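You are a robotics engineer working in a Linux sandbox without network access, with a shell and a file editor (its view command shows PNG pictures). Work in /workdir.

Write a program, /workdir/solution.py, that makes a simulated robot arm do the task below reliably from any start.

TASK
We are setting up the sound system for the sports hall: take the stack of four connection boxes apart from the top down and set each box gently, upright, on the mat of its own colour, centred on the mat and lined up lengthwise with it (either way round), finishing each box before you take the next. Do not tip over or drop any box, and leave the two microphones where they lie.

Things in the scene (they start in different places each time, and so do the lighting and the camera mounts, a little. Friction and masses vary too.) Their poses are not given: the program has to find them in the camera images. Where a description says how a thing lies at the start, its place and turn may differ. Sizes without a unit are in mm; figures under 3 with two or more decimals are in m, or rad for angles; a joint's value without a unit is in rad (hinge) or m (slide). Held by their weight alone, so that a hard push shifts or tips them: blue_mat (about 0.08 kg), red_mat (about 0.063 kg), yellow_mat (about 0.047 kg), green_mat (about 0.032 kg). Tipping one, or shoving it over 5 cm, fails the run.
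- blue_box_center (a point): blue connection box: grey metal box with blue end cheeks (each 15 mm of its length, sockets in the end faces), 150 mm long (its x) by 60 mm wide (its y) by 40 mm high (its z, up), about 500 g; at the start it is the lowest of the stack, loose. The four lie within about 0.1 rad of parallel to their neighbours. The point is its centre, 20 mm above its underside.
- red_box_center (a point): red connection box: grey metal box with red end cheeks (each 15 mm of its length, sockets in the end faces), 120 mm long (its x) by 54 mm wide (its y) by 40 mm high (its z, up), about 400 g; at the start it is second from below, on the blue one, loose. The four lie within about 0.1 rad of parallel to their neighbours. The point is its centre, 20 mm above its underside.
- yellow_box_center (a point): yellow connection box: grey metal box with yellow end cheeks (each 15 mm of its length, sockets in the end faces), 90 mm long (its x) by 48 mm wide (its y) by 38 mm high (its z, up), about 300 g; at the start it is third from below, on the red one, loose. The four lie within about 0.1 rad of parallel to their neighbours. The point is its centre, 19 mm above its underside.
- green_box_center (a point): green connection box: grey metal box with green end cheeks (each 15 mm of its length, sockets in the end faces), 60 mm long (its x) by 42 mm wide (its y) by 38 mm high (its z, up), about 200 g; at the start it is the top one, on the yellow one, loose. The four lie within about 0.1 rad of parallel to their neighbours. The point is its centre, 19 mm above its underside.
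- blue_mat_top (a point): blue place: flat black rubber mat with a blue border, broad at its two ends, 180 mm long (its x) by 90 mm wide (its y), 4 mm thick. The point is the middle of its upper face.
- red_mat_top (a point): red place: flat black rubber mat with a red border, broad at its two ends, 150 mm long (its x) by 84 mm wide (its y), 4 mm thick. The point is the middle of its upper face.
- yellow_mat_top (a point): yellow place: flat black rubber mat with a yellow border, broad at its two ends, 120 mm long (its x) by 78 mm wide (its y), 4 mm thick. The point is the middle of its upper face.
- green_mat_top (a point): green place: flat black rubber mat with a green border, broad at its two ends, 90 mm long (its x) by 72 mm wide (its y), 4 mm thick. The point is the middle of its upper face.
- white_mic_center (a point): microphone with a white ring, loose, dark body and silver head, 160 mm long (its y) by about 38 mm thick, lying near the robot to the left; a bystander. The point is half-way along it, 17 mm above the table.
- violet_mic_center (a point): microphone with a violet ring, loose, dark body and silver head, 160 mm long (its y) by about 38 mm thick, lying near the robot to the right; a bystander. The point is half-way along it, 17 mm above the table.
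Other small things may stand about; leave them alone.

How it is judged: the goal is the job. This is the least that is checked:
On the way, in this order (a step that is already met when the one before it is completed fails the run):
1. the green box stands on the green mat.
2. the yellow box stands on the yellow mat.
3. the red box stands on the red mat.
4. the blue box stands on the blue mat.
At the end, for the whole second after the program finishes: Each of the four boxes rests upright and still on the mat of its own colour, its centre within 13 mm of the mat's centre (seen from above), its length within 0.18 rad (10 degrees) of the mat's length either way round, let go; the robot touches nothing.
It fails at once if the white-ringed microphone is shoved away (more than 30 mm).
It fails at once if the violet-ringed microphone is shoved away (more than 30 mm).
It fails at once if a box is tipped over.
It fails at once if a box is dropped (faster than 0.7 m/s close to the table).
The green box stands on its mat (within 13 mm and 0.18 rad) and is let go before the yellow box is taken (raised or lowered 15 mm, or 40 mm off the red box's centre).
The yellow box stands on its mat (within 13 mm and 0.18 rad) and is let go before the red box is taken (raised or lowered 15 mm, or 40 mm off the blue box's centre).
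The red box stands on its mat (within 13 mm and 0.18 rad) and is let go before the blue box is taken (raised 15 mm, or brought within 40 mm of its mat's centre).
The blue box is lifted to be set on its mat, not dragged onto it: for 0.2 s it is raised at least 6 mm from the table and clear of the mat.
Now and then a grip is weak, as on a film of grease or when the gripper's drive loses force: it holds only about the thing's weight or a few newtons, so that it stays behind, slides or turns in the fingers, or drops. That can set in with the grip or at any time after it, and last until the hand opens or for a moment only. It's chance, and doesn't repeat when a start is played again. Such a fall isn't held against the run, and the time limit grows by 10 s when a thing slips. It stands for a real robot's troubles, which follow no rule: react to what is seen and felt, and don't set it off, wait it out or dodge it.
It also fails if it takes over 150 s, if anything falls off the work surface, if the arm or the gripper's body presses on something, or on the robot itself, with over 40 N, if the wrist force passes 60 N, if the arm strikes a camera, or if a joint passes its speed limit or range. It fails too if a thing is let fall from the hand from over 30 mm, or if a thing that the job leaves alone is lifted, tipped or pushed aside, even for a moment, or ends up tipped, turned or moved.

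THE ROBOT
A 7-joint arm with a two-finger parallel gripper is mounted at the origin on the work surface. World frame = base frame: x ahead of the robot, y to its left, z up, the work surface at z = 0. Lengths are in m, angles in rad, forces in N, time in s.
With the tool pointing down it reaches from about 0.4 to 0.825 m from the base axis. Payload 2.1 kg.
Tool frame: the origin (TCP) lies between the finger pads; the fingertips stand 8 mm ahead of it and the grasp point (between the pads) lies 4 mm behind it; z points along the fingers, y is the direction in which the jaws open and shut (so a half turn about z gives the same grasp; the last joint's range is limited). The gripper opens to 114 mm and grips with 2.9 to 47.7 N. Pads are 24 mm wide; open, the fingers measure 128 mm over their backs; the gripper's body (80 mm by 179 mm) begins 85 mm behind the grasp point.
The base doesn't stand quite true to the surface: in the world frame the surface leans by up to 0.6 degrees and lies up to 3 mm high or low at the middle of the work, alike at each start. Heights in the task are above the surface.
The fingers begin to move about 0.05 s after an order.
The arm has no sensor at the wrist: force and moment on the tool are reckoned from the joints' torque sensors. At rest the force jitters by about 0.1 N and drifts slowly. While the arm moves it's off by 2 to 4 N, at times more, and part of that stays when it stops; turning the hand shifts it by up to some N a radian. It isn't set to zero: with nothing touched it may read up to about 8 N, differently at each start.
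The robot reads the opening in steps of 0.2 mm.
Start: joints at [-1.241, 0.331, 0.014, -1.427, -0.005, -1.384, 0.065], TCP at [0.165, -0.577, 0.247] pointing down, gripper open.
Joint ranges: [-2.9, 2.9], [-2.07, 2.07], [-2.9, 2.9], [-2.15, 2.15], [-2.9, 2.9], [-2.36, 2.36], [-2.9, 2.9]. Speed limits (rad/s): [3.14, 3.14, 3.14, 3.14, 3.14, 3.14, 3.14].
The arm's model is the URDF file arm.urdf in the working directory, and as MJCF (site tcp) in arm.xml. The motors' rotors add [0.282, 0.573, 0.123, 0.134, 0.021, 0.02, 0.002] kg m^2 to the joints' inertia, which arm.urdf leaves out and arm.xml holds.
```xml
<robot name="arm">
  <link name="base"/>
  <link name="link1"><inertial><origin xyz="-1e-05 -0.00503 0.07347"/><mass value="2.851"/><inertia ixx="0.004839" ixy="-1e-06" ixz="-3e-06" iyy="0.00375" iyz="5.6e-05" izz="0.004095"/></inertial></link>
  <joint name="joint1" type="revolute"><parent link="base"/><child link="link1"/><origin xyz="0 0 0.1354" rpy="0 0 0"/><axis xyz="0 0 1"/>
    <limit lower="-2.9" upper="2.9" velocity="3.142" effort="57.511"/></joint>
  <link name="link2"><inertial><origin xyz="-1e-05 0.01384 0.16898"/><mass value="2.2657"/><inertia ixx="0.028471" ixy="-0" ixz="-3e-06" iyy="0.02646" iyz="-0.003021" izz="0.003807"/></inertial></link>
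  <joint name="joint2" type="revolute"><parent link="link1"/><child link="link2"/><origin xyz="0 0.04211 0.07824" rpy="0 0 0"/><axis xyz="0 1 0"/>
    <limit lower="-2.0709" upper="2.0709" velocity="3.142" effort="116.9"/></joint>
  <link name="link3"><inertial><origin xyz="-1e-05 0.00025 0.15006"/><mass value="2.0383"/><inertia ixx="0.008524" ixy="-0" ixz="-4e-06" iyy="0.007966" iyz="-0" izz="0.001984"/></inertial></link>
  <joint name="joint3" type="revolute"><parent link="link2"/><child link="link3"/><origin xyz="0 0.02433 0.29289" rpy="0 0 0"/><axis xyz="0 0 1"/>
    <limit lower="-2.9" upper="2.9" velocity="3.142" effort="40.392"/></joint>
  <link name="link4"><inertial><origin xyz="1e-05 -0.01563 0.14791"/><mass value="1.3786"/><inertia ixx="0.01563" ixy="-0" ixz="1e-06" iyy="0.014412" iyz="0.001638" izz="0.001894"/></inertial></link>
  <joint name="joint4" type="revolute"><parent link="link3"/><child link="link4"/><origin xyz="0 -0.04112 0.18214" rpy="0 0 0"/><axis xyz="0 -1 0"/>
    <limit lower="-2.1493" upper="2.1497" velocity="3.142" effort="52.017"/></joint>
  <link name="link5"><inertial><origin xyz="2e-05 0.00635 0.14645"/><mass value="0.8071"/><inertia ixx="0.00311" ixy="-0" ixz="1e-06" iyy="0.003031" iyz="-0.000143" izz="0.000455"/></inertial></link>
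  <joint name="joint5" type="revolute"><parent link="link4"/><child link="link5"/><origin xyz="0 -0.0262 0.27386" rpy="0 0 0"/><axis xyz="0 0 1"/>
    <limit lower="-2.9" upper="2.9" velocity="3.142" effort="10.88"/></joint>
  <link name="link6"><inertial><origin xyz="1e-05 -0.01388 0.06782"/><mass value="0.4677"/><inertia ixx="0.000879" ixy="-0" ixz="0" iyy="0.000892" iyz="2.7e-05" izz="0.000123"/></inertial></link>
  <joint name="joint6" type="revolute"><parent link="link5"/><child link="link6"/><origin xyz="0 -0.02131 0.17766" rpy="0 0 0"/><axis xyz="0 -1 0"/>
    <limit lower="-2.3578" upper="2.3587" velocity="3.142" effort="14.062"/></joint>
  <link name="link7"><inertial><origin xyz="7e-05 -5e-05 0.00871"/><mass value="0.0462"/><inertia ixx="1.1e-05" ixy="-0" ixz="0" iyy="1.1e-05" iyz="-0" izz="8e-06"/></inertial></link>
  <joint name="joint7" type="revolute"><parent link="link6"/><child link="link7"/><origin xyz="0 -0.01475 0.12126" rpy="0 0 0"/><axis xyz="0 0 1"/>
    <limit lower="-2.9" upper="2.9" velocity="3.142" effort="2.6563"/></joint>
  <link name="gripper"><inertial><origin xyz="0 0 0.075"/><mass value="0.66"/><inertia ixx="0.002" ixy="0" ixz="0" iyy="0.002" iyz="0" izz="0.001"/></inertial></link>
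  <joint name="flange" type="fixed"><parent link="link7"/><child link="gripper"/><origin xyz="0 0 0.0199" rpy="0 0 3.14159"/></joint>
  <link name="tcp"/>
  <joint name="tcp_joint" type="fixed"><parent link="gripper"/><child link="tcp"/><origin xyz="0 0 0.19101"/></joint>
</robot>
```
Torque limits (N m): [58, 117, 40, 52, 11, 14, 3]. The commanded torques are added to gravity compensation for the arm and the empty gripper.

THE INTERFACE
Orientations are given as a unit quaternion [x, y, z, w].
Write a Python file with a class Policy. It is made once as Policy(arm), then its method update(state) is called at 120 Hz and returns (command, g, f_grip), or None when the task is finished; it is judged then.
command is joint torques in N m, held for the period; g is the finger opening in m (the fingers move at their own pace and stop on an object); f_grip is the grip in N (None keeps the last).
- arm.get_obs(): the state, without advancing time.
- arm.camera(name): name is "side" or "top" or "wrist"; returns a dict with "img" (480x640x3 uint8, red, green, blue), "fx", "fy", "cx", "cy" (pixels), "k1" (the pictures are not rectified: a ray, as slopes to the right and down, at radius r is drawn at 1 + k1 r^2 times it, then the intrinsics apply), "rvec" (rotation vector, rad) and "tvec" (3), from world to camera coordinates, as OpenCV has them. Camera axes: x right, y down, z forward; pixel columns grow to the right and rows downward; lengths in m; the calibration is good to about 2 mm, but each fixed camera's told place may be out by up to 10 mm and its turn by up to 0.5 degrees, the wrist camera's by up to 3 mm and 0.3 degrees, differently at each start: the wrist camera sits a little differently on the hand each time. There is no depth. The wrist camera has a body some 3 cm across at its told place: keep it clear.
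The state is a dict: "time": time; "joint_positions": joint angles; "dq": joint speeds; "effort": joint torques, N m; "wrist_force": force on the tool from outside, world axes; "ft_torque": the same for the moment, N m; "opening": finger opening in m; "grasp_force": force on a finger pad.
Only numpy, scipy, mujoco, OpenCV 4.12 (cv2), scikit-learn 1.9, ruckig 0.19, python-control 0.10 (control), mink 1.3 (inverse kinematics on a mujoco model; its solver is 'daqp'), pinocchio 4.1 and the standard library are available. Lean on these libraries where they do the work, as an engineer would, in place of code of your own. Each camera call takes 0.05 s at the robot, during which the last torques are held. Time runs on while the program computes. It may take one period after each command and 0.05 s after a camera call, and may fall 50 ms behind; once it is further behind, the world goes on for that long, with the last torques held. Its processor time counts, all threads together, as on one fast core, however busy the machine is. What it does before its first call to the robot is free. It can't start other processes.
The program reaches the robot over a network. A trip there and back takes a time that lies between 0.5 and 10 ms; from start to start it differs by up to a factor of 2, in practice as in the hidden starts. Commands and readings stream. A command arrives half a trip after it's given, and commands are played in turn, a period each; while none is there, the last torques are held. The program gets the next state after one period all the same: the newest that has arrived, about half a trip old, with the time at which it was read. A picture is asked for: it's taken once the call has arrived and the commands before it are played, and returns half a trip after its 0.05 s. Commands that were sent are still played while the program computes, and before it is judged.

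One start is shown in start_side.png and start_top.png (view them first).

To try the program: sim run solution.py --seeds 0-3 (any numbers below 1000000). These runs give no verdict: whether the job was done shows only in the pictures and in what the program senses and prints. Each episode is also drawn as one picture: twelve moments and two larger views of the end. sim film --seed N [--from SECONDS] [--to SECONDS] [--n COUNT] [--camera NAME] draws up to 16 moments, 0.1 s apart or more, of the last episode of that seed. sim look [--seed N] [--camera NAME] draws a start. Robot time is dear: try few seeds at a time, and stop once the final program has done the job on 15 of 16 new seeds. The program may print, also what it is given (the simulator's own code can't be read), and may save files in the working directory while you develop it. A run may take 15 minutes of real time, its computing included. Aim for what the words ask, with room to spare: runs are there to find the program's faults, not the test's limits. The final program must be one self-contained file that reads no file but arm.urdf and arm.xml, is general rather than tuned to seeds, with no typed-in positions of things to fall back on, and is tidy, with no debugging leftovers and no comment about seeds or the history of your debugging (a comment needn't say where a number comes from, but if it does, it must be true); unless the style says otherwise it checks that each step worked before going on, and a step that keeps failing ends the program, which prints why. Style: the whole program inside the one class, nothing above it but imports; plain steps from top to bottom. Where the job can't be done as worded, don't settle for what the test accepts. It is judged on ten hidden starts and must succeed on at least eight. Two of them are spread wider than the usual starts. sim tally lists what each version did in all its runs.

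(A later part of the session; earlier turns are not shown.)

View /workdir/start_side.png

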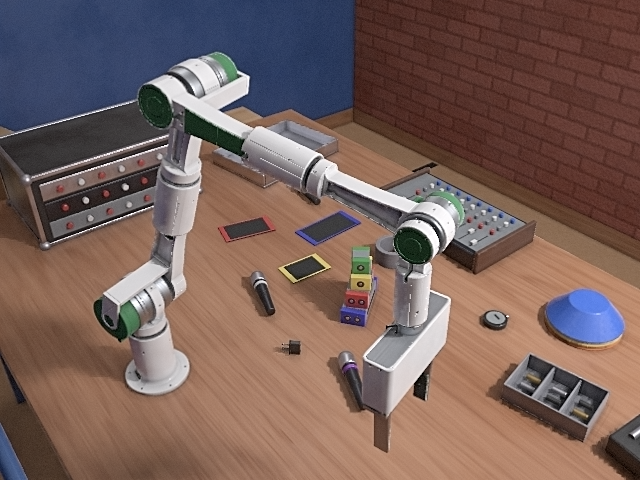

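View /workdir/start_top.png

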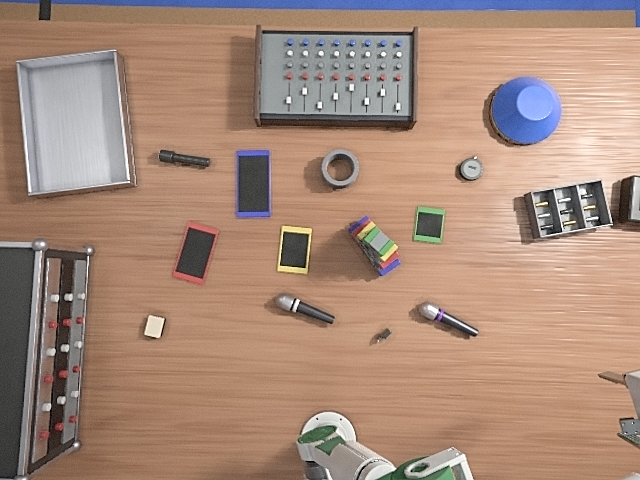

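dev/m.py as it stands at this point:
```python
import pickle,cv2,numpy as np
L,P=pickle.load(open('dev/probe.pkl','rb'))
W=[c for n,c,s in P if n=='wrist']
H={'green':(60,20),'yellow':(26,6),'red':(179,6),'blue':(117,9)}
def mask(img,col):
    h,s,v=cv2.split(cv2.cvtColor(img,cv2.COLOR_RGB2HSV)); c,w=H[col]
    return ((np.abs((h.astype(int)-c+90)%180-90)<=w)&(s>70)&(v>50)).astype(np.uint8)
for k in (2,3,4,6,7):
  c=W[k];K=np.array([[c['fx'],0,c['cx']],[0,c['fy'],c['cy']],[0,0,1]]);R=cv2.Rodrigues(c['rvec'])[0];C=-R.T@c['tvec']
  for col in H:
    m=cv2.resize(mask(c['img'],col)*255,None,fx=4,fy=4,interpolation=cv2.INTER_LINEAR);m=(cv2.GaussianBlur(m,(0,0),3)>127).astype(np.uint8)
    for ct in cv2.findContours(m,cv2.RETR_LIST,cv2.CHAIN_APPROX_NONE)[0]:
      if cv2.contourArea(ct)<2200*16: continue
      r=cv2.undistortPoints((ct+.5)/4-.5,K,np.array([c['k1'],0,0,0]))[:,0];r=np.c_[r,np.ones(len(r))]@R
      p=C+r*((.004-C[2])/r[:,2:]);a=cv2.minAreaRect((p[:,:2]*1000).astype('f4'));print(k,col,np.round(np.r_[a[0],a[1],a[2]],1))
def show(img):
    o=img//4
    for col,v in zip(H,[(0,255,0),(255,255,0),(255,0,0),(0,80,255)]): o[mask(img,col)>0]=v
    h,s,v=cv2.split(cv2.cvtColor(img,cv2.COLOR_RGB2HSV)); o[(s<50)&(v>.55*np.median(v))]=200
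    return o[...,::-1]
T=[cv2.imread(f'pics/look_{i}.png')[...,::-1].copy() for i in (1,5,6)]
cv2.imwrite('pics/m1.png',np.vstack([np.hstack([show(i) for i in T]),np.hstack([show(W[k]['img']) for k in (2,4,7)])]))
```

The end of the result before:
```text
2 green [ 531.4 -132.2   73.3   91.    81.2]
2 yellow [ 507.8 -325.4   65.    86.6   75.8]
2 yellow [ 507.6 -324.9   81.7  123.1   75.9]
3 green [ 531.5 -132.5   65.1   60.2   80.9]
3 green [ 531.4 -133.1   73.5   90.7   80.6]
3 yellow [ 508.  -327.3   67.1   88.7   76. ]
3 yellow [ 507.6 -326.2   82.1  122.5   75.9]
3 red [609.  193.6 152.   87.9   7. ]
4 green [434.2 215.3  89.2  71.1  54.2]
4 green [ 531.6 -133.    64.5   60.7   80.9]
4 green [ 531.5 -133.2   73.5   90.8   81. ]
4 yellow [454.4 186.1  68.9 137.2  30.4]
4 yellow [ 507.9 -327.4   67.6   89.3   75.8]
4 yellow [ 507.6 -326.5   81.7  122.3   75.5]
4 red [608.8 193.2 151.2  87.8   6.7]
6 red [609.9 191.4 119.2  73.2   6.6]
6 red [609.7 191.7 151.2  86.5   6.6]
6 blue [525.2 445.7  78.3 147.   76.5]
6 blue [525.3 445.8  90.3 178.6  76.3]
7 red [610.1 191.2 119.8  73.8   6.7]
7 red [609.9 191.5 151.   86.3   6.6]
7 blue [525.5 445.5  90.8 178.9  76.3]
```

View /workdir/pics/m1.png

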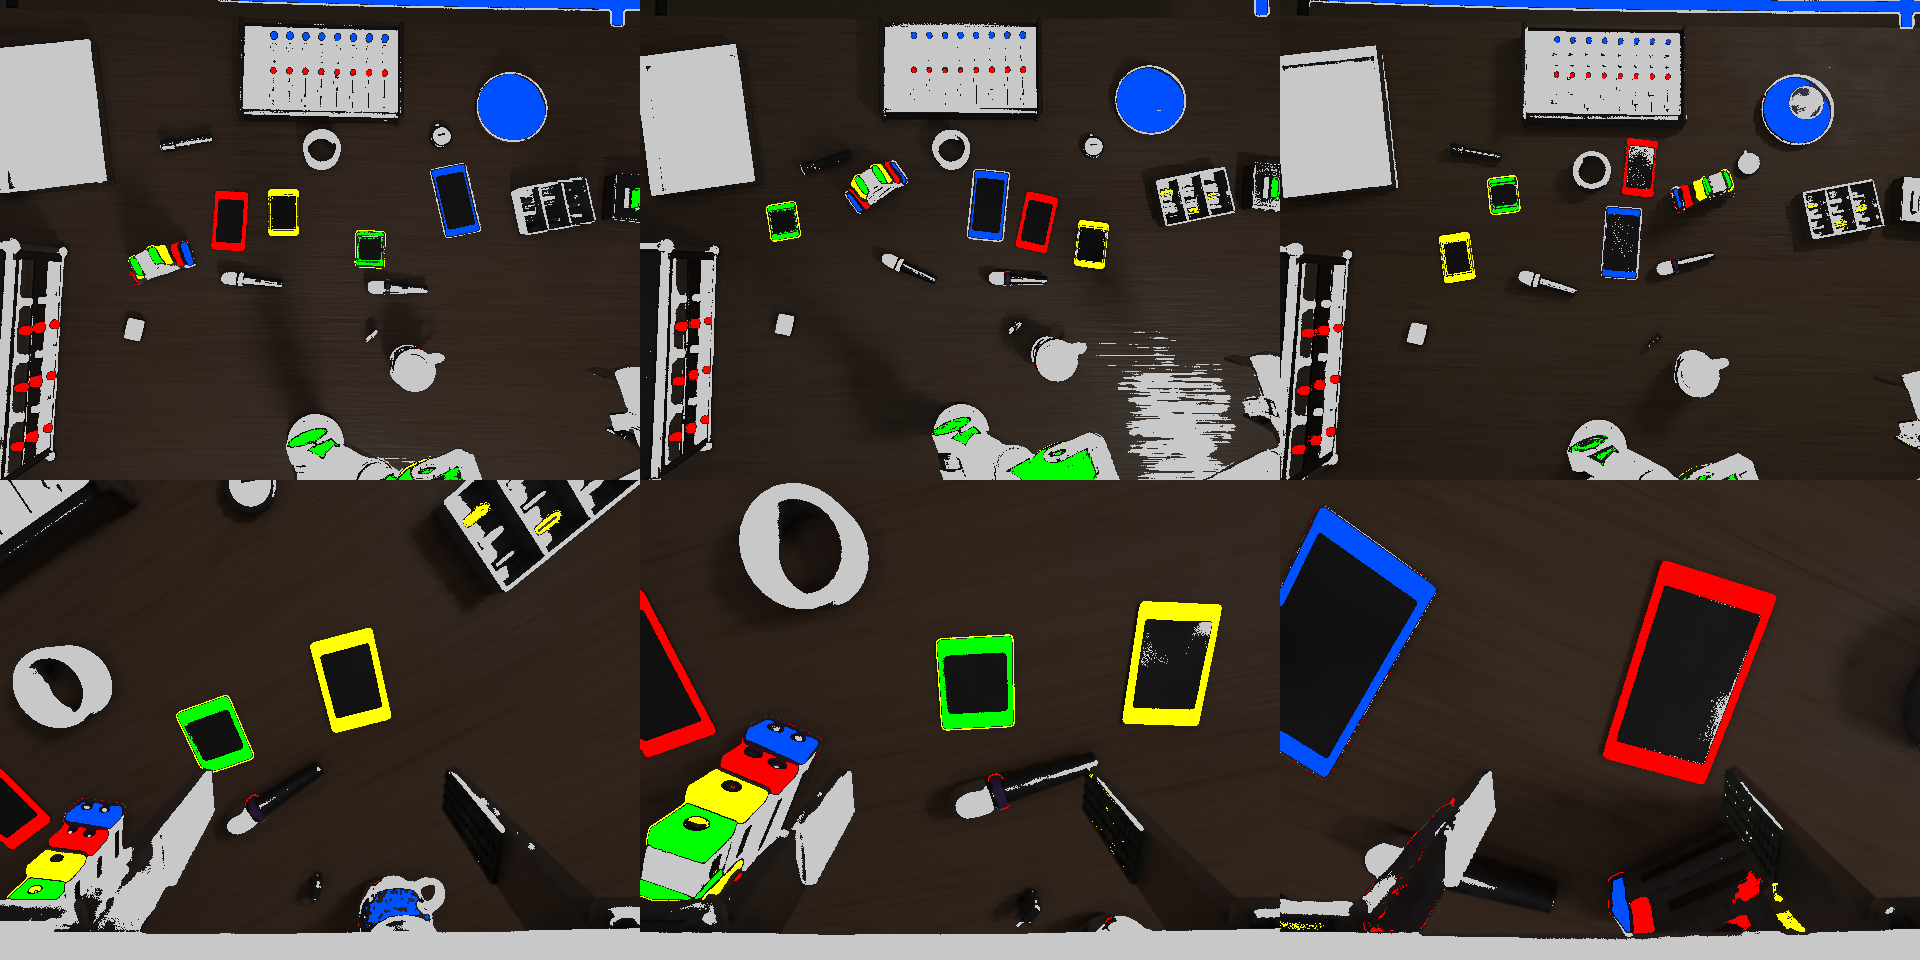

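```bash
cd /workdir; cat > solution.py <<'E'
import itertools

import cv2
import mink
import mujoco
import numpy as np
import ruckig
from scipy.ndimage import map_coordinates
from scipy.optimize import least_squares
from scipy.spatial.transform import Rotation


class Policy:
    """Takes a stack of four connection boxes apart and sets each on the mat of its colour.

    The steps are generators: each `yield` lets one control period pass.
    Poses are 4x4 matrices. The hand's pose lies at the TCP with x towards the wrist
    camera, y along the jaws' travel and z up the fingers, like an upright box held in it.
    """

    DT = 1 / 120
    ATTEMPTS = 5

    # The boxes from the top down: length, width and height; mass; OpenCV hue and its spread.
    SIZE = {"green": (0.060, 0.042, 0.038), "yellow": (0.090, 0.048, 0.038),
            "red": (0.120, 0.054, 0.040), "blue": (0.150, 0.060, 0.040)}
    MASS = {"green": 0.2, "yellow": 0.3, "red": 0.4, "blue": 0.5}
    HUE = {"green": (62, 22), "yellow": (27, 7), "red": (178, 6), "blue": (116, 11)}
    CHEEK = 0.015
    MAT_RIM = 0.015
    MAT_SIDE_BORDER = 0.005
    MAT_THICKNESS = 0.004

    OPEN = 0.114
    GRIP = 40.0
    LOOK_HEIGHT = 0.07    # of the TCP over the top of a box
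    CARRY_HEIGHT = 0.07   # of a box's underside over the table
    TOUCH_FORCE = 6.0

    BANDWIDTH = 24.0
    FRICTION = np.array([1.3, 4.2, 0.9, 2.1, 0.25, 0.35, 0.06])

    def __init__(self, arm):
        self.arm = arm
        self.model = mujoco.MjModel.from_xml_path("arm.xml")
        self.data = mujoco.MjData(self.model)
        self.reference = mink.Configuration(self.model)
        self.hand_task = mink.FrameTask("tcp", "site", position_cost=1.0, orientation_cost=0.1)
        self.posture_task = mink.PostureTask(self.model, cost=[0, 0, 0.02, 0, 0, 0, 0])
        self.limits = [mink.ConfigurationLimit(self.model, gain=0.1, min_distance_from_limits=0.03),
                       mink.VelocityLimit(self.model, {f"joint{i}": 2.4 for i in range(1, 8)})]
        self.planner = ruckig.Ruckig(5, self.DT)
        self.plan_in = ruckig.InputParameter(5)
        self.plan_out = ruckig.OutputParameter(5)
        self.plan_in.synchronization = ruckig.Synchronization.Phase

        self.speed = np.zeros(7)
        self.integral = np.zeros(7)
        self.opening = self.OPEN
        self.payload = 0.0
        self.force = 0.0
        self.mats = {}
        self.stack = None

        self.sense(arm.get_obs())
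        self.reference.update(self.data.qpos)
        self.posture_task.set_target(self.data.qpos)
        self.plan_in.current_position = self.coordinates(self.hand)
        self.steps = self.job()

    def update(self, state):
        self.sense(state)
        try:
            next(self.steps)
        except StopIteration:
            return None
        except RuntimeError as reason:
            print(f"Stopped: {reason}")
            return None
        return self.torques(), self.opening, self.GRIP

    # ---------------------------------------------------------------- the job

    def job(self):
        yield from self.find_stack_and_mats()
        yield from self.measure_mats()
        for colour in self.SIZE:
            yield from self.transfer(colour)
        print("Done: all four boxes stand on their mats.")

    def find_stack_and_mats(self):
        """Rough poses, from the top camera."""
        for _ in range(self.ATTEMPTS):
            picture = yield from self.photograph("top")
            ahead = np.array([0.55, 0.0])
            span = (0.40, 0.75)
            for colour in self.SIZE:
                self.mats[colour] = yield from self.search(picture, "mat", colour, ahead, span, 0.0)
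            self.stack = yield from self.search(picture, "box", "green", ahead, span, self.level("green"))
            missing = [f"{colour} mat" for colour, mat in self.mats.items() if mat is None]
            missing += ["stack"] if self.stack is None else []
            if not missing:
                return
        raise RuntimeError(f"the top camera does not show the {', '.join(missing)}")

    def measure_mats(self):
        """Exact poses, from the wrist camera, with the hand turned as it will be to set the box down."""
        height = self.stack[2, 3] + self.LOOK_HEIGHT
        for colour in sorted(self.mats, key=lambda c: self.coordinates(self.mats[c])[0]):
            rough = self.mats[colour]
            for attempt in range(self.ATTEMPTS):
                yield from self.move(self.over(rough, height + 0.02 * attempt))
                picture = yield from self.photograph("wrist")
                mat = yield from self.locate(picture, "mat", colour, rough[:2, 3], 0.05, [0.0])
                if mat is not None:
                    self.mats[colour] = self.over(mat, mat[2, 3])
                    break
            else:
                raise RuntimeError(f"the wrist camera does not show the {colour} mat")

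    def transfer(self, colour):
        """Takes one box to its mat, and takes it again from wherever it is until it stands right."""
        box = self.over(self.stack, self.level(colour) + self.SIZE[colour][2] / 2)
        box = self.stack = yield from self.find_box(colour, box)
        for _ in range(self.ATTEMPTS):
            if (yield from self.pick(colour, box)) and (yield from self.carry(colour)):
                yield from self.set_down(colour)
            yield from self.let_go(colour)
            box = yield from self.find_box(colour, self.last_seen)
            if self.on_mat(colour, box):
                return
            print(f"The {colour} box is not on its mat yet: taking it again.")
        raise RuntimeError(f"the {colour} box is not on its mat after {self.ATTEMPTS} attempts")

    def find_box(self, colour, guess):
        """Brings the hand over a box and returns the box's pose."""
        half_height = self.SIZE[colour][2] / 2
        levels = sorted({self.level(c) for c in [colour] + self.below(colour)},
                        key=lambda level: abs(level + half_height - guess[2, 3]))
        span, extra = 0.05, 0.0
        for _ in range(self.ATTEMPTS):
            height = max(guess[2, 3] + half_height + self.LOOK_HEIGHT, self.level(colour) + 0.04)
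            yield from self.travel(self.over(guess, height + extra))
            picture = yield from self.photograph("wrist")
            box = yield from self.locate(picture, "box", colour, guess[:2, 3], span, levels)
            if box is None:
                span, extra = 0.25, extra + 0.06
            elif self.distance(box, guess) < 0.03 and not extra:
                return box
            else:
                guess, span, extra = box, 0.05, 0.0
        raise RuntimeError(f"the wrist camera does not show the {colour} box standing upright")

    def pick(self, colour, box):
        """Grips a box across its middle and lifts it. True if it came along."""
        _, width, height = self.SIZE[colour]
        self.last_seen = box
        self.opening = width + 0.024
        yield from self.move(self.over(box, box[2, 3] + height / 2 + 0.02))
        yield from self.wait(1.0, until=lambda: abs(self.state["opening"] - self.opening) < 0.004)
        grasp = self.over(box, box[2, 3] - height / 2 + self.grasp_height(colour))
        if (yield from self.lower(grasp, pace=0.2, force=15.0)):
            print(f"The fingers met something on the way down to the {colour} box.")
            return False

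        self.opening = 0.0
        yield from self.wait(1.5, until=lambda: self.holds(colour))
        yield from self.wait(0.15)
        if not self.holds(colour):
            print(f"The fingers did not close on the {colour} box.")
            return False
        self.in_hand = np.linalg.inv(self.hand) @ self.over(box, box[2, 3])
        self.payload = self.MASS[colour]
        yield from self.move(self.raised(grasp, 0.018), pace=0.5)
        yield from self.look_in_hand(colour)
        if not self.holds(colour) or self.last_seen[2, 3] - box[2, 3] < 0.012:
            print(f"The {colour} box slipped as it was lifted.")
            yield from self.lower(grasp, pace=0.06, force=self.TOUCH_FORCE)
            return False
        return True

    def carry(self, colour):
        """Carries the box to just over its mat. True if it is still in the hand."""
        mat = self.mats[colour]
        underside = self.SIZE[colour][2] / 2 - self.in_hand[2, 3]
        low = self.CARRY_HEIGHT + underside
        high = max(low, self.hand[2, 3])

        def lost():
            if self.holds(colour):
                self.last_seen = self.hand @ self.in_hand
            return self.state["opening"] < self.SIZE[colour][1] - 0.005

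        yield from self.move(self.at_height(self.planned(), high),
                             until=lambda: lost() or self.hand[2, 3] > high - 0.008)
        yield from self.move(self.at_height(mat, high),
                             until=lambda: lost() or self.distance(self.hand, self.stack) > 0.14)
        if self.distance(self.hand, self.stack) > 0.14:
            yield from self.move(self.at_height(mat, low), until=lost)
        yield from self.move(self.at_height(mat, mat[2, 3] + underside + 0.025), pace=0.5, until=lost)
        yield from self.halt()
        if lost():
            print(f"The {colour} box slipped out of the fingers.")
        return not lost()

    def set_down(self, colour):
        """Lines the box up with its mat, as it now lies in the hand, and lowers it until it touches."""
        yield from self.look_in_hand(colour)
        box = self.raised(self.mats[colour], self.SIZE[colour][2] / 2)
        hand = box @ np.linalg.inv(self.in_hand)
        yield from self.move(self.raised(hand, 0.010), pace=0.3)
        yield from self.wait(0.15)
        yield from self.lower(self.raised(hand, -0.010), pace=0.04, force=self.TOUCH_FORCE)
        self.last_seen = box

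    def let_go(self, colour):
        """Opens the fingers a little, so that they stay clear of the box's neighbours, and draws them up."""
        self.payload = 0.0
        self.opening = min(self.OPEN, max(self.SIZE[colour][1], self.state["opening"]) + 0.016)
        if not (yield from self.wait(2.0, until=lambda: self.state["opening"] > self.opening - 0.002)):
            raise RuntimeError("the fingers do not open")
        yield from self.move(self.raised(self.planned(), 0.06), pace=0.6)

    def on_mat(self, colour, box):
        mat = self.mats[colour]
        offset = np.linalg.inv(mat) @ box
        return (self.distance(box, mat) < 0.007 and abs(offset[1, 0]) < 0.09
                and abs(offset[2, 3] - self.SIZE[colour][2] / 2) < 0.015)

    def holds(self, colour):
        return abs(self.state["opening"] - self.SIZE[colour][1]) < 0.005 and self.state["grasp_force"] > 0.5

    def grasp_height(self, colour):
        """TCP over the box's underside: deep, unless the gripper's body must clear the stack at the mat."""
        height = 0.016
        for other in self.below(colour):
            if self.distance(self.mats[colour], self.stack) < 0.115 + np.hypot(*self.SIZE[other][:2]) / 2:
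                height = max(height, self.level(other) + self.SIZE[other][2] - 0.087)
        return height

    def below(self, colour):
        order = list(self.SIZE)
        return order[order.index(colour) + 1:]

    def level(self, colour):
        """Height of a box's underside in the stack."""
        return sum(self.SIZE[other][2] for other in self.below(colour))

    # ---------------------------------------------------------------- seeing

    def photograph(self, camera):
        yield from self.wait(0.1)
        yield from self.wait(0.5, until=lambda: np.abs(self.state["dq"]).max() < 0.01)
        picture = self.arm.camera(camera)
        picture["hsv"] = cv2.cvtColor(picture["img"], cv2.COLOR_RGB2HSV)
        picture["rotation"] = Rotation.from_rotvec(picture["rvec"]).as_matrix()
        picture["eye"] = -picture["rotation"].T @ picture["tvec"]
        yield
        return picture

    def look_in_hand(self, colour):
        """Measures how the box lies between the pads, where it can have slid or turned. True if seen."""
        picture = yield from self.photograph("wrist")
        field = self.edge_distance(picture, colour)
        best, best_match = None, 0.5
        for slide, turn in ((0, 0), (0.015, 0), (0, 0.3), (0, -0.3)):
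            guess = self.hand @ self.in_hand @ self.pose([0, 0, -slide], 0, turn)
            box, match = self.fit(picture, field, "box", colour, guess, tilt=(0.005, 0.2))
            yield
            if match > best_match:
                best, best_match = box, match
            if match > 0.85:
                break
        if best is None:
            return False
        self.last_seen = best
        self.in_hand = np.linalg.inv(self.hand) @ best
        return True

    def locate(self, picture, kind, colour, centre, span, levels):
        """Pose of a mat or box that lies near `centre` at one of the `levels`, or None."""
        field = self.edge_distance(picture, colour)
        best, best_match = None, 0.5
        for level in levels:
            rough = yield from self.search(picture, kind, colour, centre, (span, span), level)
            if rough is None:
                continue
            pose, match = self.fit(picture, field, kind, colour, rough, tilt=(0.005, 0.005))
            yield
            if match > best_match:
                best, best_match = pose, match
            if match > 0.7:
                break
        return best

    def search(self, picture, kind, colour, centre, span, level):
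        """Rough pose: matches the pattern of the upper face in a plan view of the picture, at every turn."""
        cell = 0.002 if max(span) < 0.1 else 0.003
        length, width, height = self.SIZE[colour]
        top = level + (height if kind == "box" else self.MAT_THICKNESS)
        reach = int((np.hypot(length, width) / 2 + 0.03) / cell)
        xs, ys = (c + cell * np.arange(-int(s / cell) - reach, int(s / cell) + reach + 1)
                  for c, s in zip(centre, span))
        grid = np.stack(np.broadcast_arrays(xs[:, None], ys, top), axis=-1)
        pixels = self.project(picture, grid).astype(np.float32)
        coloured = self.colour_mask(picture, colour)
        _, saturation, value = cv2.split(picture["hsv"])
        table = np.median(value[::8, ::8])
        if kind == "box":
            plain = (saturation < 60) & (value > 0.45 * table) & ~coloured
            outer, inner = (length / 2, width / 2), (length / 2 - self.CHEEK, width / 2)
        else:
            plain = ((saturation < 60) | (value < 0.3 * table)) & (value < 0.9 * table) & ~coloured
            outer = (length / 2 + self.MAT_RIM, width / 2 + self.MAT_RIM)
            inner = (length / 2, outer[1] - self.MAT_SIDE_BORDER)
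        coloured, plain = (cv2.remap(mask.astype(np.float32), pixels, None, cv2.INTER_LINEAR)
                           for mask in (coloured, plain))

        def share(view, region):
            return cv2.matchTemplate(view, (region / region.sum()).astype(np.float32), cv2.TM_CCORR)

        x, y = cell * np.mgrid[-reach:reach + 1, -reach:reach + 1]
        best, best_score = None, 0.35
        for yaw in np.arange(0, np.pi, np.pi / 45):
            along, across = abs(x * np.cos(yaw) + y * np.sin(yaw)), abs(y * np.cos(yaw) - x * np.sin(yaw))
            outside = np.maximum(along - outer[0], across - outer[1])
            middle = (along < inner[0]) & (across < inner[1])
            border = share(coloured, (outside < 0) & ~middle)
            surround = share(coloured, (outside > 0) & (outside < 0.006))
            score = (border - 0.5 * surround) * share(plain, middle)
            _, peak, _, (j, i) = cv2.minMaxLoc(score)
            if peak > best_score:
                z = top - height / 2 if kind == "box" else top
                best, best_score = self.pose([xs[i + reach], ys[j + reach], z], yaw), peak
            yield
        return best

    def fit(self, picture, field, kind, colour, guess, tilt):
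        """Exact pose: lays the model's colour edges on the picture's. Also returns the share that match."""
        spread = np.array([0.02, 0.02, 0.02, *tilt, 0.2, 1.0])

        def moved(change):
            step = np.eye(4)
            step[:3, :3] = cv2.Rodrigues(change[3:6])[0]
            step[:3, 3] = change[:3]
            return guess @ step

        def misfit(change, points):
            pose = moved(change)
            pixels = self.project(picture, points @ pose[:3, :3].T + pose[:3, 3])
            colour_bleed = change[6]
            return map_coordinates(field, pixels.T[::-1], order=1, mode="nearest") + colour_bleed

        change = np.zeros(7)
        for gate in (20.0, 3.0):
            eye = (np.linalg.inv(moved(change)) @ np.append(picture["eye"], 1))[:3]
            points = self.box_edges(colour, eye) if kind == "box" else self.mat_edges(colour)
            near = points[abs(misfit(change, points)) < gate]
            change = least_squares(lambda c: np.append(misfit(c, near), np.tile(c / spread / 2, 16)), change,
                                   loss="cauchy", f_scale=gate / 6, x_scale=spread, max_nfev=12).x
        return moved(change), np.mean(abs(misfit(change, points)) < 1.5)

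    def box_edges(self, colour, eye):
        """Points on the outlines of a box's two cheeks as seen from `eye`, in the box's frame."""
        half = np.array(self.SIZE[colour]) / 2
        points = []
        for end in (-1, 1):
            bounds = np.array([-half, half])
            bounds[:, 0] = sorted([end * half[0], end * (half[0] - self.CHEEK)])
            shown = np.array([eye < bounds[0], eye > bounds[1]])
            shown[int(end < 0), 0] = False
            for (a, b), i, j in itertools.product(((0, 1), (0, 2), (1, 2)), (0, 1), (0, 1)):
                if shown[i, a] != shown[j, b]:
                    edge = bounds.copy()
                    edge[:, a], edge[:, b] = bounds[i, a], bounds[j, b]
                    points.append(self.points_between(*edge))
        return np.vstack(points)

    def mat_edges(self, colour):
        """Points on the outer and inner outline of a mat's border, in the mat's frame."""
        length, width, _ = self.SIZE[colour]
        outer = np.array([length / 2 + self.MAT_RIM, width / 2 + self.MAT_RIM, 0])
        inner = outer - [self.MAT_RIM, self.MAT_SIDE_BORDER, 0]
        corners = np.array([[1, 1, 0], [-1, 1, 0], [-1, -1, 0], [1, -1, 0]])
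        return np.vstack([self.points_between(corners[i - 1] * half, corners[i] * half)
                          for half in (outer, inner) for i in range(4)])

    @staticmethod
    def points_between(a, b):
        return np.linspace(a, b, round(np.linalg.norm(b - a) / 0.0025) + 1)[1:-1]

    def colour_mask(self, picture, colour):
        hue, saturation, value = cv2.split(picture["hsv"])
        middle, spread = self.HUE[colour]
        hues = abs((np.arange(256) - middle + 90) % 180 - 90) <= spread
        return hues[hue] & (saturation > 55) & (value > 45)

    def edge_distance(self, picture, colour):
        """Distance in pixels to the edge of the colour, negative inside it."""
        mask = cv2.medianBlur(self.colour_mask(picture, colour).astype(np.uint8), 3)
        inside, outside = (cv2.distanceTransform(m, cv2.DIST_L2, 5) for m in (mask, 1 - mask))
        return cv2.GaussianBlur(np.clip(outside - inside + mask - 0.5, -99, 99), (3, 3), 0).astype(float)

    @staticmethod
    def project(picture, points):
        seen = points @ picture["rotation"].T + picture["tvec"]
        slopes = seen[..., :2] / np.maximum(seen[..., 2:], 0.01)
        slopes *= 1 + picture["k1"] * np.minimum((slopes ** 2).sum(axis=-1, keepdims=True), 2)
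        return slopes * [picture["fx"], picture["fy"]] + [picture["cx"], picture["cy"]]

    # ---------------------------------------------------------------- moving

    def wait(self, seconds, until=lambda: False):
        """Holds still. True if `until` came true in time."""
        for _ in range(round(seconds / self.DT)):
            if until():
                return True
            yield
        return False

    def travel(self, goal):
        """Takes the empty hand up, across and down to a pose, opening the fingers for a free view."""
        height = max(goal[2, 3], self.planned()[2, 3])
        yield from self.move(self.at_height(self.planned(), height), until=lambda: self.hand[2, 3] > height - 0.02)
        self.opening = self.OPEN
        yield from self.move(self.at_height(goal, height), until=lambda: self.distance(self.hand, goal) < 0.02)
        yield from self.move(goal)

    def lower(self, goal, pace, force):
        """Moves down to a pose, but stops when something pushes back. True if something did."""
        free = self.force
        touched = yield from self.move(goal, pace, until=lambda: self.force - free > force)
        yield from self.halt()
        return touched

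    def move(self, goal, pace=1.0, until=lambda: False):
        """Moves the hand to a pose. Returns True, with the hand still under way, if `until` comes true."""
        plan = self.plan_in
        plan.control_interface = ruckig.ControlInterface.Position
        plan.target_position = self.coordinates(goal)
        plan.max_velocity = pace * np.array([0.8, 0.4, 0.35, 1.8, 1.0])
        plan.max_acceleration = max(pace, 0.4) * np.array([1.6, 1.0, 1.0, 5.0, 3.0])
        plan.max_jerk = [10.0, 6.0, 6.0, 30.0, 20.0]
        while not until():
            arrived = self.advance()
            yield
            if arrived:
                return False
        return True

    def halt(self):
        self.plan_in.control_interface = ruckig.ControlInterface.Velocity
        self.plan_in.max_jerk = 4 * np.array(self.plan_in.max_jerk)
        while not self.advance():
            yield

    def advance(self):
        result = self.planner.update(self.plan_in, self.plan_out)
        self.plan_out.pass_to_input(self.plan_in)
        return result != ruckig.Result.Working

    def sense(self, state):
        self.state = state
        self.force += 0.2 * (state["wrist_force"][2] - self.force)
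        self.data.qpos[:] = state["joint_positions"]
        mujoco.mj_forward(self.model, self.data)
        self.hand = np.eye(4)
        self.hand[:3, :3] = self.data.site("tcp").xmat.reshape(3, 3) * [1, -1, -1]
        self.hand[:3, 3] = self.data.site("tcp").xpos

    def torques(self):
        """Follows the planned pose: inverse kinematics, then PID with inertia, friction and payload fed forward."""
        self.hand_task.set_target(mink.SE3.from_matrix(self.planned() * [1, -1, -1, 1]))
        speed = mink.solve_ik(self.reference, [self.hand_task, self.posture_task], self.DT, "daqp",
                              damping=1e-5, limits=self.limits)
        self.reference.integrate_inplace(speed, self.DT)
        acceleration = np.clip((speed - self.speed) / self.DT, -10, 10)
        self.speed = self.speed + acceleration * self.DT

        error = self.reference.q - self.data.qpos - 1.5 * self.DT * self.speed
        self.integral = np.clip(self.integral + 3.0 * self.DT * error, -0.02, 0.02)
        acceleration += self.BANDWIDTH ** 2 * (error + self.integral)
        acceleration += 1.5 * self.BANDWIDTH * (self.speed - self.state["dq"])
        torques, jacobian = np.zeros(7), np.zeros((3, 7))
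        mujoco.mj_mulM(self.model, self.data, torques, acceleration)
        mujoco.mj_jacSite(self.model, self.data, jacobian, None, self.model.site("tcp").id)
        torques += 0.8 * self.FRICTION * np.tanh(self.speed / 0.01 + error / 0.002)
        return torques + 9.81 * self.payload * jacobian[2]

    # ---------------------------------------------------------------- poses

    @staticmethod
    def pose(position, yaw, pitch=0.0):
        pose = np.eye(4)
        pose[:3, :3] = Rotation.from_euler("ZY", [yaw, pitch]).as_matrix()
        pose[:3, 3] = position
        return pose

    @staticmethod
    def coordinates(pose):
        """What the planner moves in: bearing, radius, height, turn against the bearing, and pitch."""
        x, y, z = pose[:3, 3]
        bearing = np.arctan2(y, x)
        turn = (np.arctan2(-pose[0, 1], pose[1, 1]) - bearing + np.pi) % (2 * np.pi) - np.pi
        return [bearing, np.hypot(x, y), z, turn, np.arctan2(-pose[2, 0], pose[2, 2])]

    def planned(self):
        bearing, radius, z, turn, pitch = self.plan_in.current_position
        return self.pose([radius * np.cos(bearing), radius * np.sin(bearing), z], bearing + turn, pitch)

    def over(self, thing, height):
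        """Level pose over a thing and along it, that way round which points away from the base."""
        bearing, _, _, turn, _ = self.coordinates(thing)
        return self.pose([*thing[:2, 3], height], bearing + (turn + np.pi / 2) % np.pi - np.pi / 2)

    @staticmethod
    def at_height(pose, height):
        pose = pose.copy()
        pose[2, 3] = height
        return pose

    def raised(self, pose, rise):
        return self.at_height(pose, pose[2, 3] + rise)

    @staticmethod
    def distance(a, b):
        """Between two poses, seen from above."""
        return np.linalg.norm(a[:2, 3] - b[:2, 3])
E
cat > dev/hooks.py <<'E'

import pickle, time
Base=Policy
class Policy(Base):
    def __init__(s,arm):
        s.log=[];s.pics=[];s.fits=[];s.txt=[]
        super().__init__(arm)
    def P(s,*a,loud=False):
        t=f"{s.state['time']:.2f} "+' '.join(map(str,a)); s.txt.append(t)
        if loud: print(t)
    def f(s,p):
        return None if p is None else f"{np.round(1000*p[:3,3],1)} {np.round(Rotation.from_matrix(p[:3,:3]).as_euler('ZYX'),3)}"
    def photograph(s,c):
        p=yield from super().photograph(c); s.pics.append({k:v for k,v in p.items() if k!='hsv'}); s.pics[-1].update(t=s.state['time'],hand=s.hand); return p
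    def fit(s,pic,field,kind,col,guess,*a,**k):
        r=super().fit(pic,field,kind,col,guess,*a,**k); s.fits.append((len(s.pics)-1,kind,col,guess,r)); s.P(' fit',len(s.pics)-1,kind,col,s.f(guess),'->',s.f(r[0]),round(r[1],2)); return r
    def lower(s,goal,pace,force):
        f=s.force; r=yield from super().lower(goal,pace,force); s.P('lower',r,'err',np.round(1000*(s.hand-goal)[:3,3],1),'dF',round(s.force-f,1)); return r
    def look_in_hand(s,c):
        r=yield from super().look_in_hand(c); s.P('inhand',r,s.f(s.in_hand),s.state['opening'],s.state['grasp_force']); return r
    def on_mat(s,c,b):
        r=super().on_mat(c,b); s.P('onmat',c,r,s.f(np.linalg.inv(s.mats[c])@b),loud=True); return r
    def update(s,st):
        r=super().update(st)
        if r is not None: s.log.append(np.r_[st['time'],s.hand[:3,3],s.planned()[:3,3],s.force,st['opening'],st['grasp_force'],s.reference.q-s.data.qpos,r[0],s.data.qpos,st['wrist_force']])
        if r is None or st['time']>148:
            n=f"dev/run_{int(abs(s.pics[0]['fx'])*1000)}.pkl"; print(n)
            pickle.dump((np.array(s.log),s.pics,s.fits,s.txt),open(n,'wb')); return None
        return r
E
cat > dev/go.sh <<'E'
cd /workdir; cat solution.py dev/hooks.py $2 > dev/dbg.py; sim run dev/dbg.py --seeds $1
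E
cat > dev/view.py <<'E'
import sys,pickle,cv2,numpy as np,matplotlib.pyplot as plt
sys.path.insert(0,'.');from solution import Policy
L,P,F,T=pickle.load(open(sys.argv[1],'rb'));s=Policy.__new__(Policy)
t0,t1=(float(sys.argv[2]),float(sys.argv[3])) if len(sys.argv)>2 else (0,999)
print('\n'.join(x for x in T if t0<=float(x.split()[0])<=t1))
I=[]
for i,p in enumerate(P):
    if not t0<=p['t']<=t1: continue
    im=p['img'][...,::-1].copy();ff=[f for f in F if f[0]==i]
    if ff:
        _,k,c,g,r=max(ff,key=lambda f:f[4][1]);po=r[0];eye=(np.linalg.inv(po)@np.append(p['eye'],1))[:3]
        pts=s.box_edges(c,eye) if k=='box' else s.mat_edges(c)
        for u in s.project(p,pts@po[:3,:3].T+po[:3,3]): cv2.circle(im,tuple(np.round(u).astype(int)),1,(255,0,255),-1)
    cv2.putText(im,f"{i} t={p['t']:.1f}",(110,25),0,.8,(0,0,0),2);I.append(im[:,100:540])
I=I[:28];n=7 if len(I)>15 else 5
while len(I)%n:I.append(I[0]*0)
M=np.vstack([np.hstack(I[i:i+n]) for i in range(0,len(I),n)]);k=2000/M.shape[1];cv2.imwrite('pics/m1.png',cv2.resize(M,None,fx=k,fy=k,interpolation=cv2.INTER_AREA))
L=L[(L[:,0]>=t0)&(L[:,0]<=t1)];t=L[:,0];f,a=plt.subplots(7,figsize=(20,13))
for x,y,n in zip(a,[L[:,3],1000*(L[:,1:4]-L[:,4:7]),L[:,7],L[:,8],L[:,9],L[:,10:17],L[:,17:24]],'z err Fz open grip qerr tau'.split()): x.plot(t,y,lw=.8);x.set_ylabel(n);x.grid()
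plt.tight_layout();plt.savefig('pics/m2.png',dpi=90)
E
sh dev/go.sh 0; python3 dev/view.py $(ls -t dev/run_*|head -1)
```

```text
seed 0: ran (84.57 s, 3.44 s of it while the program computed)
  peaks (forces smoothed over 0.04 s; joint_speed as a share of its limit): {'wrist_N': 6.25, 'joint_speed': 0.43}
  printed:
    22.18 onmat green False [23.6  6.  85.1] [-3.136 -0.    -0.   ]
    The green box is not on its mat yet: taking it again.
    The fingers did not close on the green box.
    28.92 onmat green True [ 3.4 -1.2 24.1] [-3.14 -0.   -0.  ]
    40.59 onmat yellow False [20.3  6.8 63.9] [-3.134 -0.     0.   ]
    The yellow box is not on its mat yet: taking it again.
    The fingers did not close on the yellow box.
    47.03 onmat yellow True [ 1.2  2.9 24.5] [-3.126  0.     0.   ]
    58.08 onmat red False [17.9 -4.  58. ] [-0.003 -0.    -0.   ]
    The red box is not on its mat yet: taking it again.
    The fingers did not close on the red box.
    64.27 onmat red False [20.3 -6.  62.9] [-0.003  0.001 -0.   ]
    The red box is not on its mat yet: taking it again.
    The fingers did not close on the red box.
    70.58 onmat red False [20.3 -6.6 63.4] [-0.006  0.001 -0.   ]
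    The red box is not on its mat yet: taking it again.
    The fingers did not close on the red box.
    76.92 onmat red False [19.9 -6.3 62.5] [-0.012  0.001 -0.   ]
    The red box is not on its mat yet: taking it again.
    The fingers did not close on the red box.
    83.27 onmat red False [20.1 -6.  62.8] [-0.012  0.    -0.   ]
    The red box is not on its mat yet: taking it again.
    Stopped: the red box is not on its mat after 5 attempts
    dev/run_481667.pkl
seed 0 drawn, picture: /workdir/pics/film_2_0.png
1 run
4.42  fit 1 mat yellow [ 508. -326.    4.] [2.862 0.    0.   ] -> [ 506.9 -325.8    1.3] [ 2.892e+00  1.000e-03 -0.000e+00] 1.0
6.20  fit 2 mat green [ 531. -133.    4.] [3.002 0.    0.   ] -> [ 5.305e+02 -1.336e+02  3.000e-01] [ 2.983  0.    -0.   ] 1.0
8.22  fit 3 mat red [610. 192.   4.] [0.14 0.   0.  ] -> [608.4 191.9  -1.6] [ 0.116 -0.    -0.   ] 1.0
10.13  fit 4 mat blue [526. 447.   4.] [2.932 0.    0.   ] -> [523.4 448.5  -5.1] [ 2.902e+00 -1.000e-03 -0.000e+00] 1.0
12.12  fit 5 box green [474. 108. 137.] [2.513 0.    0.   ] -> [469.9 109.6 128.1] [ 2.532e+00 -1.000e-03 -0.000e+00] 0.87
13.73 lower False err [0.4 0.5 0.4] dF -0.6
14.79  fit 6 box green [469.1 105.9 144.7] [-0.614  0.002 -0.005] -> [468.7 108.5 149.7] [-0.602 -0.013 -0.005] 0.91
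14.80 inhand True [-0.3 -0.3  7.7] [ 0.007 -0.014 -0.002] 0.041778 39.87699329853058
17.03  fit 7 box green [ 531.6 -132.5   44.6] [-0.148 -0.018 -0.001] -> [ 531.3 -133.    46.4] [-0.137 -0.032 -0.002] 0.8
17.04  fit 7 box green [ 532.1 -132.8   29.6] [-0.148 -0.018 -0.002] -> [ 530.7 -132.7   27.7] [-0.147 -0.302 -0.002] 0.5
17.05  fit 7 box green [ 532.1 -133.1   44.6] [-0.149  0.281 -0.002] -> [ 537.2 -135.9   55.3] [-0.149 -0.112 -0.002] 0.69
17.11  fit 7 box green [ 533.3 -134.6   44.8] [-0.149 -0.324 -0.003] -> [ 537.2 -135.9   55.3] [-0.149 -0.113 -0.003] 0.69
17.12 inhand True [-2.3  1.2  9.3] [ 0.021 -0.022 -0.001] 0.041778 39.87671434879303
18.38 lower True err [ 0.2 -0.6 14.1] dF 7.4
20.93  fit 8 box green [ 532.5 -135.6   19. ] [3.002 0.    0.   ] -> [ 535.9 -136.6   34.3] [ 2.973e+00 -1.000e-03 -0.000e+00] 0.65
21.31  fit 8 box green [ 542.5 -139.6   59. ] [2.932 0.    0.   ] -> [ 552.9 -141.1   84.5] [2.976 0.    0.   ] 0.66
21.75  fit 8 box green [ 558.5 -135.6   99. ] [2.932 0.    0.   ] -> [ 554.7 -131.4   85.4] [ 2.988 -0.    -0.   ] 0.69
22.18 onmat green False [23.6  6.  85.1] [-3.136 -0.    -0.   ]
23.60 lower False err [0.6 0.5 0.5] dF 1.8
27.62  fit 9 box green [ 562.7 -141.4   99. ] [3.072 0.    0.   ] -> [ 557.  -140.7   82.9] [ 2.976 -0.     0.   ] 0.61
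28.05  fit 9 box green [ 546.7 -139.4   59. ] [3.002 0.    0.   ] -> [ 556.2 -139.7   84.3] [2.975 0.    0.   ] 0.47
28.86  fit 9 box green [ 532.7 -135.4   19. ] [3.002 0.    0.   ] -> [ 533.8 -135.3   24.4] [ 2.985 -0.    -0.   ] 0.62
28.92 onmat green True [ 3.4 -1.2 24.1] [-3.14 -0.   -0.  ]
30.94  fit 10 box yellow [471.9 107.6  99. ] [2.513 0.    0.   ] -> [470.6 109.9  93.3] [ 2.488e+00 -1.000e-03 -0.000e+00] 0.78
32.48 lower False err [0.4 0.4 0.4] dF -0.1
33.53  fit 11 box yellow [469.  109.1 110. ] [-0.653  0.002 -0.005] -> [469.  108.9 111. ] [-0.646  0.018 -0.005] 0.82
33.54  fit 11 box yellow [468.9 109.1  94.9] [-0.653  0.002 -0.005] -> [464.2 111.8  87.3] [-0.646  0.036 -0.005] 0.56
33.55  fit 11 box yellow [469.  109.2 110. ] [-0.655  0.302 -0.005] -> [471.2 107.8 114.6] [-0.651 -0.018 -0.004] 0.6
33.56  fit 11 box yellow [469.  109.1 110. ] [-0.652 -0.298 -0.005] -> [468.9 109.  111.2] [-0.65  -0.009 -0.006] 0.72
33.62 inhand True [-0.1 -1.2  3.8] [ 0.01   0.016 -0.004] 0.047897 39.99506056308746
36.14  fit 12 box yellow [ 507.  -326.8   45.7] [-0.237  0.015 -0.003] -> [ 508.6 -328.6   49.6] [-0.243 -0.032 -0.003] 0.89
36.15 inhand True [ 1.8 -2.9  7.6] [ 0.003 -0.031 -0.004] 0.047897 39.99502658843994
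37.33 lower True err [ 1.6  0.6 15.7] dF 7.8
39.62  fit 13 box yellow [ 506.9 -323.8   19. ] [2.932 0.    0.   ] -> [ 507.6 -323.8   22.4] [2.899 0.    0.   ] 0.59
40.11  fit 13 box yellow [ 524.9 -323.8   59. ] [2.862 0.    0.   ] -> [ 528.2 -324.3   65.2] [ 2.899 -0.     0.   ] 0.68
40.59 onmat yellow False [20.3  6.8 63.9] [-3.134 -0.     0.   ]
41.90 lower False err [-0.5 -1.5  0.6] dF -0.2
46.07  fit 14 box yellow [ 526.2 -322.3   59. ] [2.862 0.    0.   ] -> [ 529.8 -322.4   64.7] [ 2.905 -0.    -0.   ] 0.52
47.02  fit 14 box yellow [ 506.2 -324.3   19. ] [2.932 0.    0.   ] -> [ 508.7 -323.3   25.8] [2.908 0.    0.   ] 0.56
47.03 onmat yellow True [ 1.2  2.9 24.5] [-3.126  0.     0.   ]
49.45  fit 15 box red [468.6 107.9  60. ] [2.443 0.    0.   ] -> [467.8 109.3  55.9] [ 2.458 -0.    -0.   ] 0.8
51.00 lower False err [0.4 0.5 0.3] dF -0.5
52.07  fit 16 box red [466.8 108.7  72.7] [-0.681  0.001 -0.003] -> [464.9 111.4  68. ] [-0.678  0.073 -0.004] 0.75
52.08  fit 16 box red [466.8 108.7  57.7] [-0.681  0.001 -0.003] -> [462.6 115.7  45.9] [-0.684  0.138 -0.004] 0.73
52.13  fit 16 box red [467.4 108.9  72.7] [-0.682  0.3   -0.002] -> [466.7 108.4  73.6] [-0.687  0.004 -0.003] 0.83
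52.14  fit 16 box red [467.4 109.   72.7] [-0.681 -0.3   -0.002] -> [462.7 111.9  67.8] [-0.685 -0.348 -0.001] 0.35
52.15 inhand True [-0.2 -1.4  4.6] [-0.002  0.004 -0.003] 0.053805 39.99782681465149
54.21  fit 17 box red [608.  192.2  43.8] [ 0.119  0.004 -0.003] -> [610.8 191.7  48. ] [ 0.121 -0.043 -0.003] 0.69
54.22  fit 17 box red [608.  192.1  28.8] [ 0.119  0.004 -0.003] -> [610.2 192.7  34.1] [ 0.122 -0.122 -0.003] 0.46
54.23  fit 17 box red [608.1 192.   43.8] [ 0.118  0.304 -0.003] -> [613.2 193.6  52.3] [ 0.124 -0.086 -0.003] 0.67
54.29  fit 17 box red [609.1 190.5  43.9] [ 0.119 -0.298 -0.004] -> [610.6 191.4  47.6] [ 0.144 -0.36  -0.012] 0.29
54.30 inhand True [ 1.6 -0.1  8.7] [ 0.002 -0.041 -0.002] 0.053805 39.998525977134705
55.23 lower True err [ 0.1 -1.  19. ] dF 7.4
57.53  fit 18 box red [606.4 189.9  20. ] [0.14 0.   0.  ] -> [607.4 190.1  23.9] [ 0.126 -0.001 -0.   ] 0.6
58.07  fit 18 box red [626.4 189.9  60. ] [0.14 0.   0.  ] -> [626.7 190.   56.4] [ 0.113 -0.    -0.   ] 0.74
58.08 onmat red False [17.9 -4.  58. ] [-0.003 -0.    -0.   ]
59.40 lower False err [0.5 0.  0.6] dF -0.3
63.67  fit 19 box red [628.7 188.   60. ] [0.14 0.   0.  ] -> [629.3 188.3  61.3] [ 0.113  0.001 -0.   ] 0.67
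64.26  fit 19 box red [606.7 190.   20. ] [0.14 0.   0.  ] -> [607.9 190.9  25.4] [ 0.113  0.    -0.   ] 0.6
64.27 onmat red False [20.3 -6.  62.9] [-0.003  0.001 -0.   ]
65.77 lower False err [0.4 0.2 0.6] dF 1.2
70.03  fit 20 box red [629.3 188.3  60. ] [0.14 0.   0.  ] -> [629.4 187.7  61.8] [ 0.11   0.001 -0.   ] 0.63
70.52  fit 20 box red [605.3 190.3  20. ] [0.14 0.   0.  ] -> [607.9 190.8  25.6] [ 0.112 -0.001 -0.   ] 0.61
70.58 onmat red False [20.3 -6.6 63.4] [-0.006  0.001 -0.   ]
72.10 lower False err [0.2 0.7 0.5] dF 0.9
76.33  fit 21 box red [629.4 187.7  60. ] [0.14 0.   0.  ] -> [628.9 188.   60.9] [ 0.104  0.001 -0.   ] 0.66
76.86  fit 21 box red [607.4 189.7  20. ] [0.14 0.   0.  ] -> [607.5 190.9  23.9] [ 0.112 -0.001 -0.   ] 0.58
76.92 onmat red False [19.9 -6.3 62.5] [-0.012  0.001 -0.   ]
78.45 lower False err [0.3 0.5 0.5] dF -0.0
82.67  fit 22 box red [628.9 188.   60. ] [0.14 0.   0.  ] -> [629.1 188.3  61.2] [ 0.104  0.    -0.   ] 0.65
83.26  fit 22 box red [606.9 190.   20. ] [0.14 0.   0.  ] -> [607.6 190.6  24.7] [ 0.12  -0.001  0.   ] 0.6
83.27 onmat red False [20.1 -6.  62.8] [-0.012  0.    -0.   ]
```

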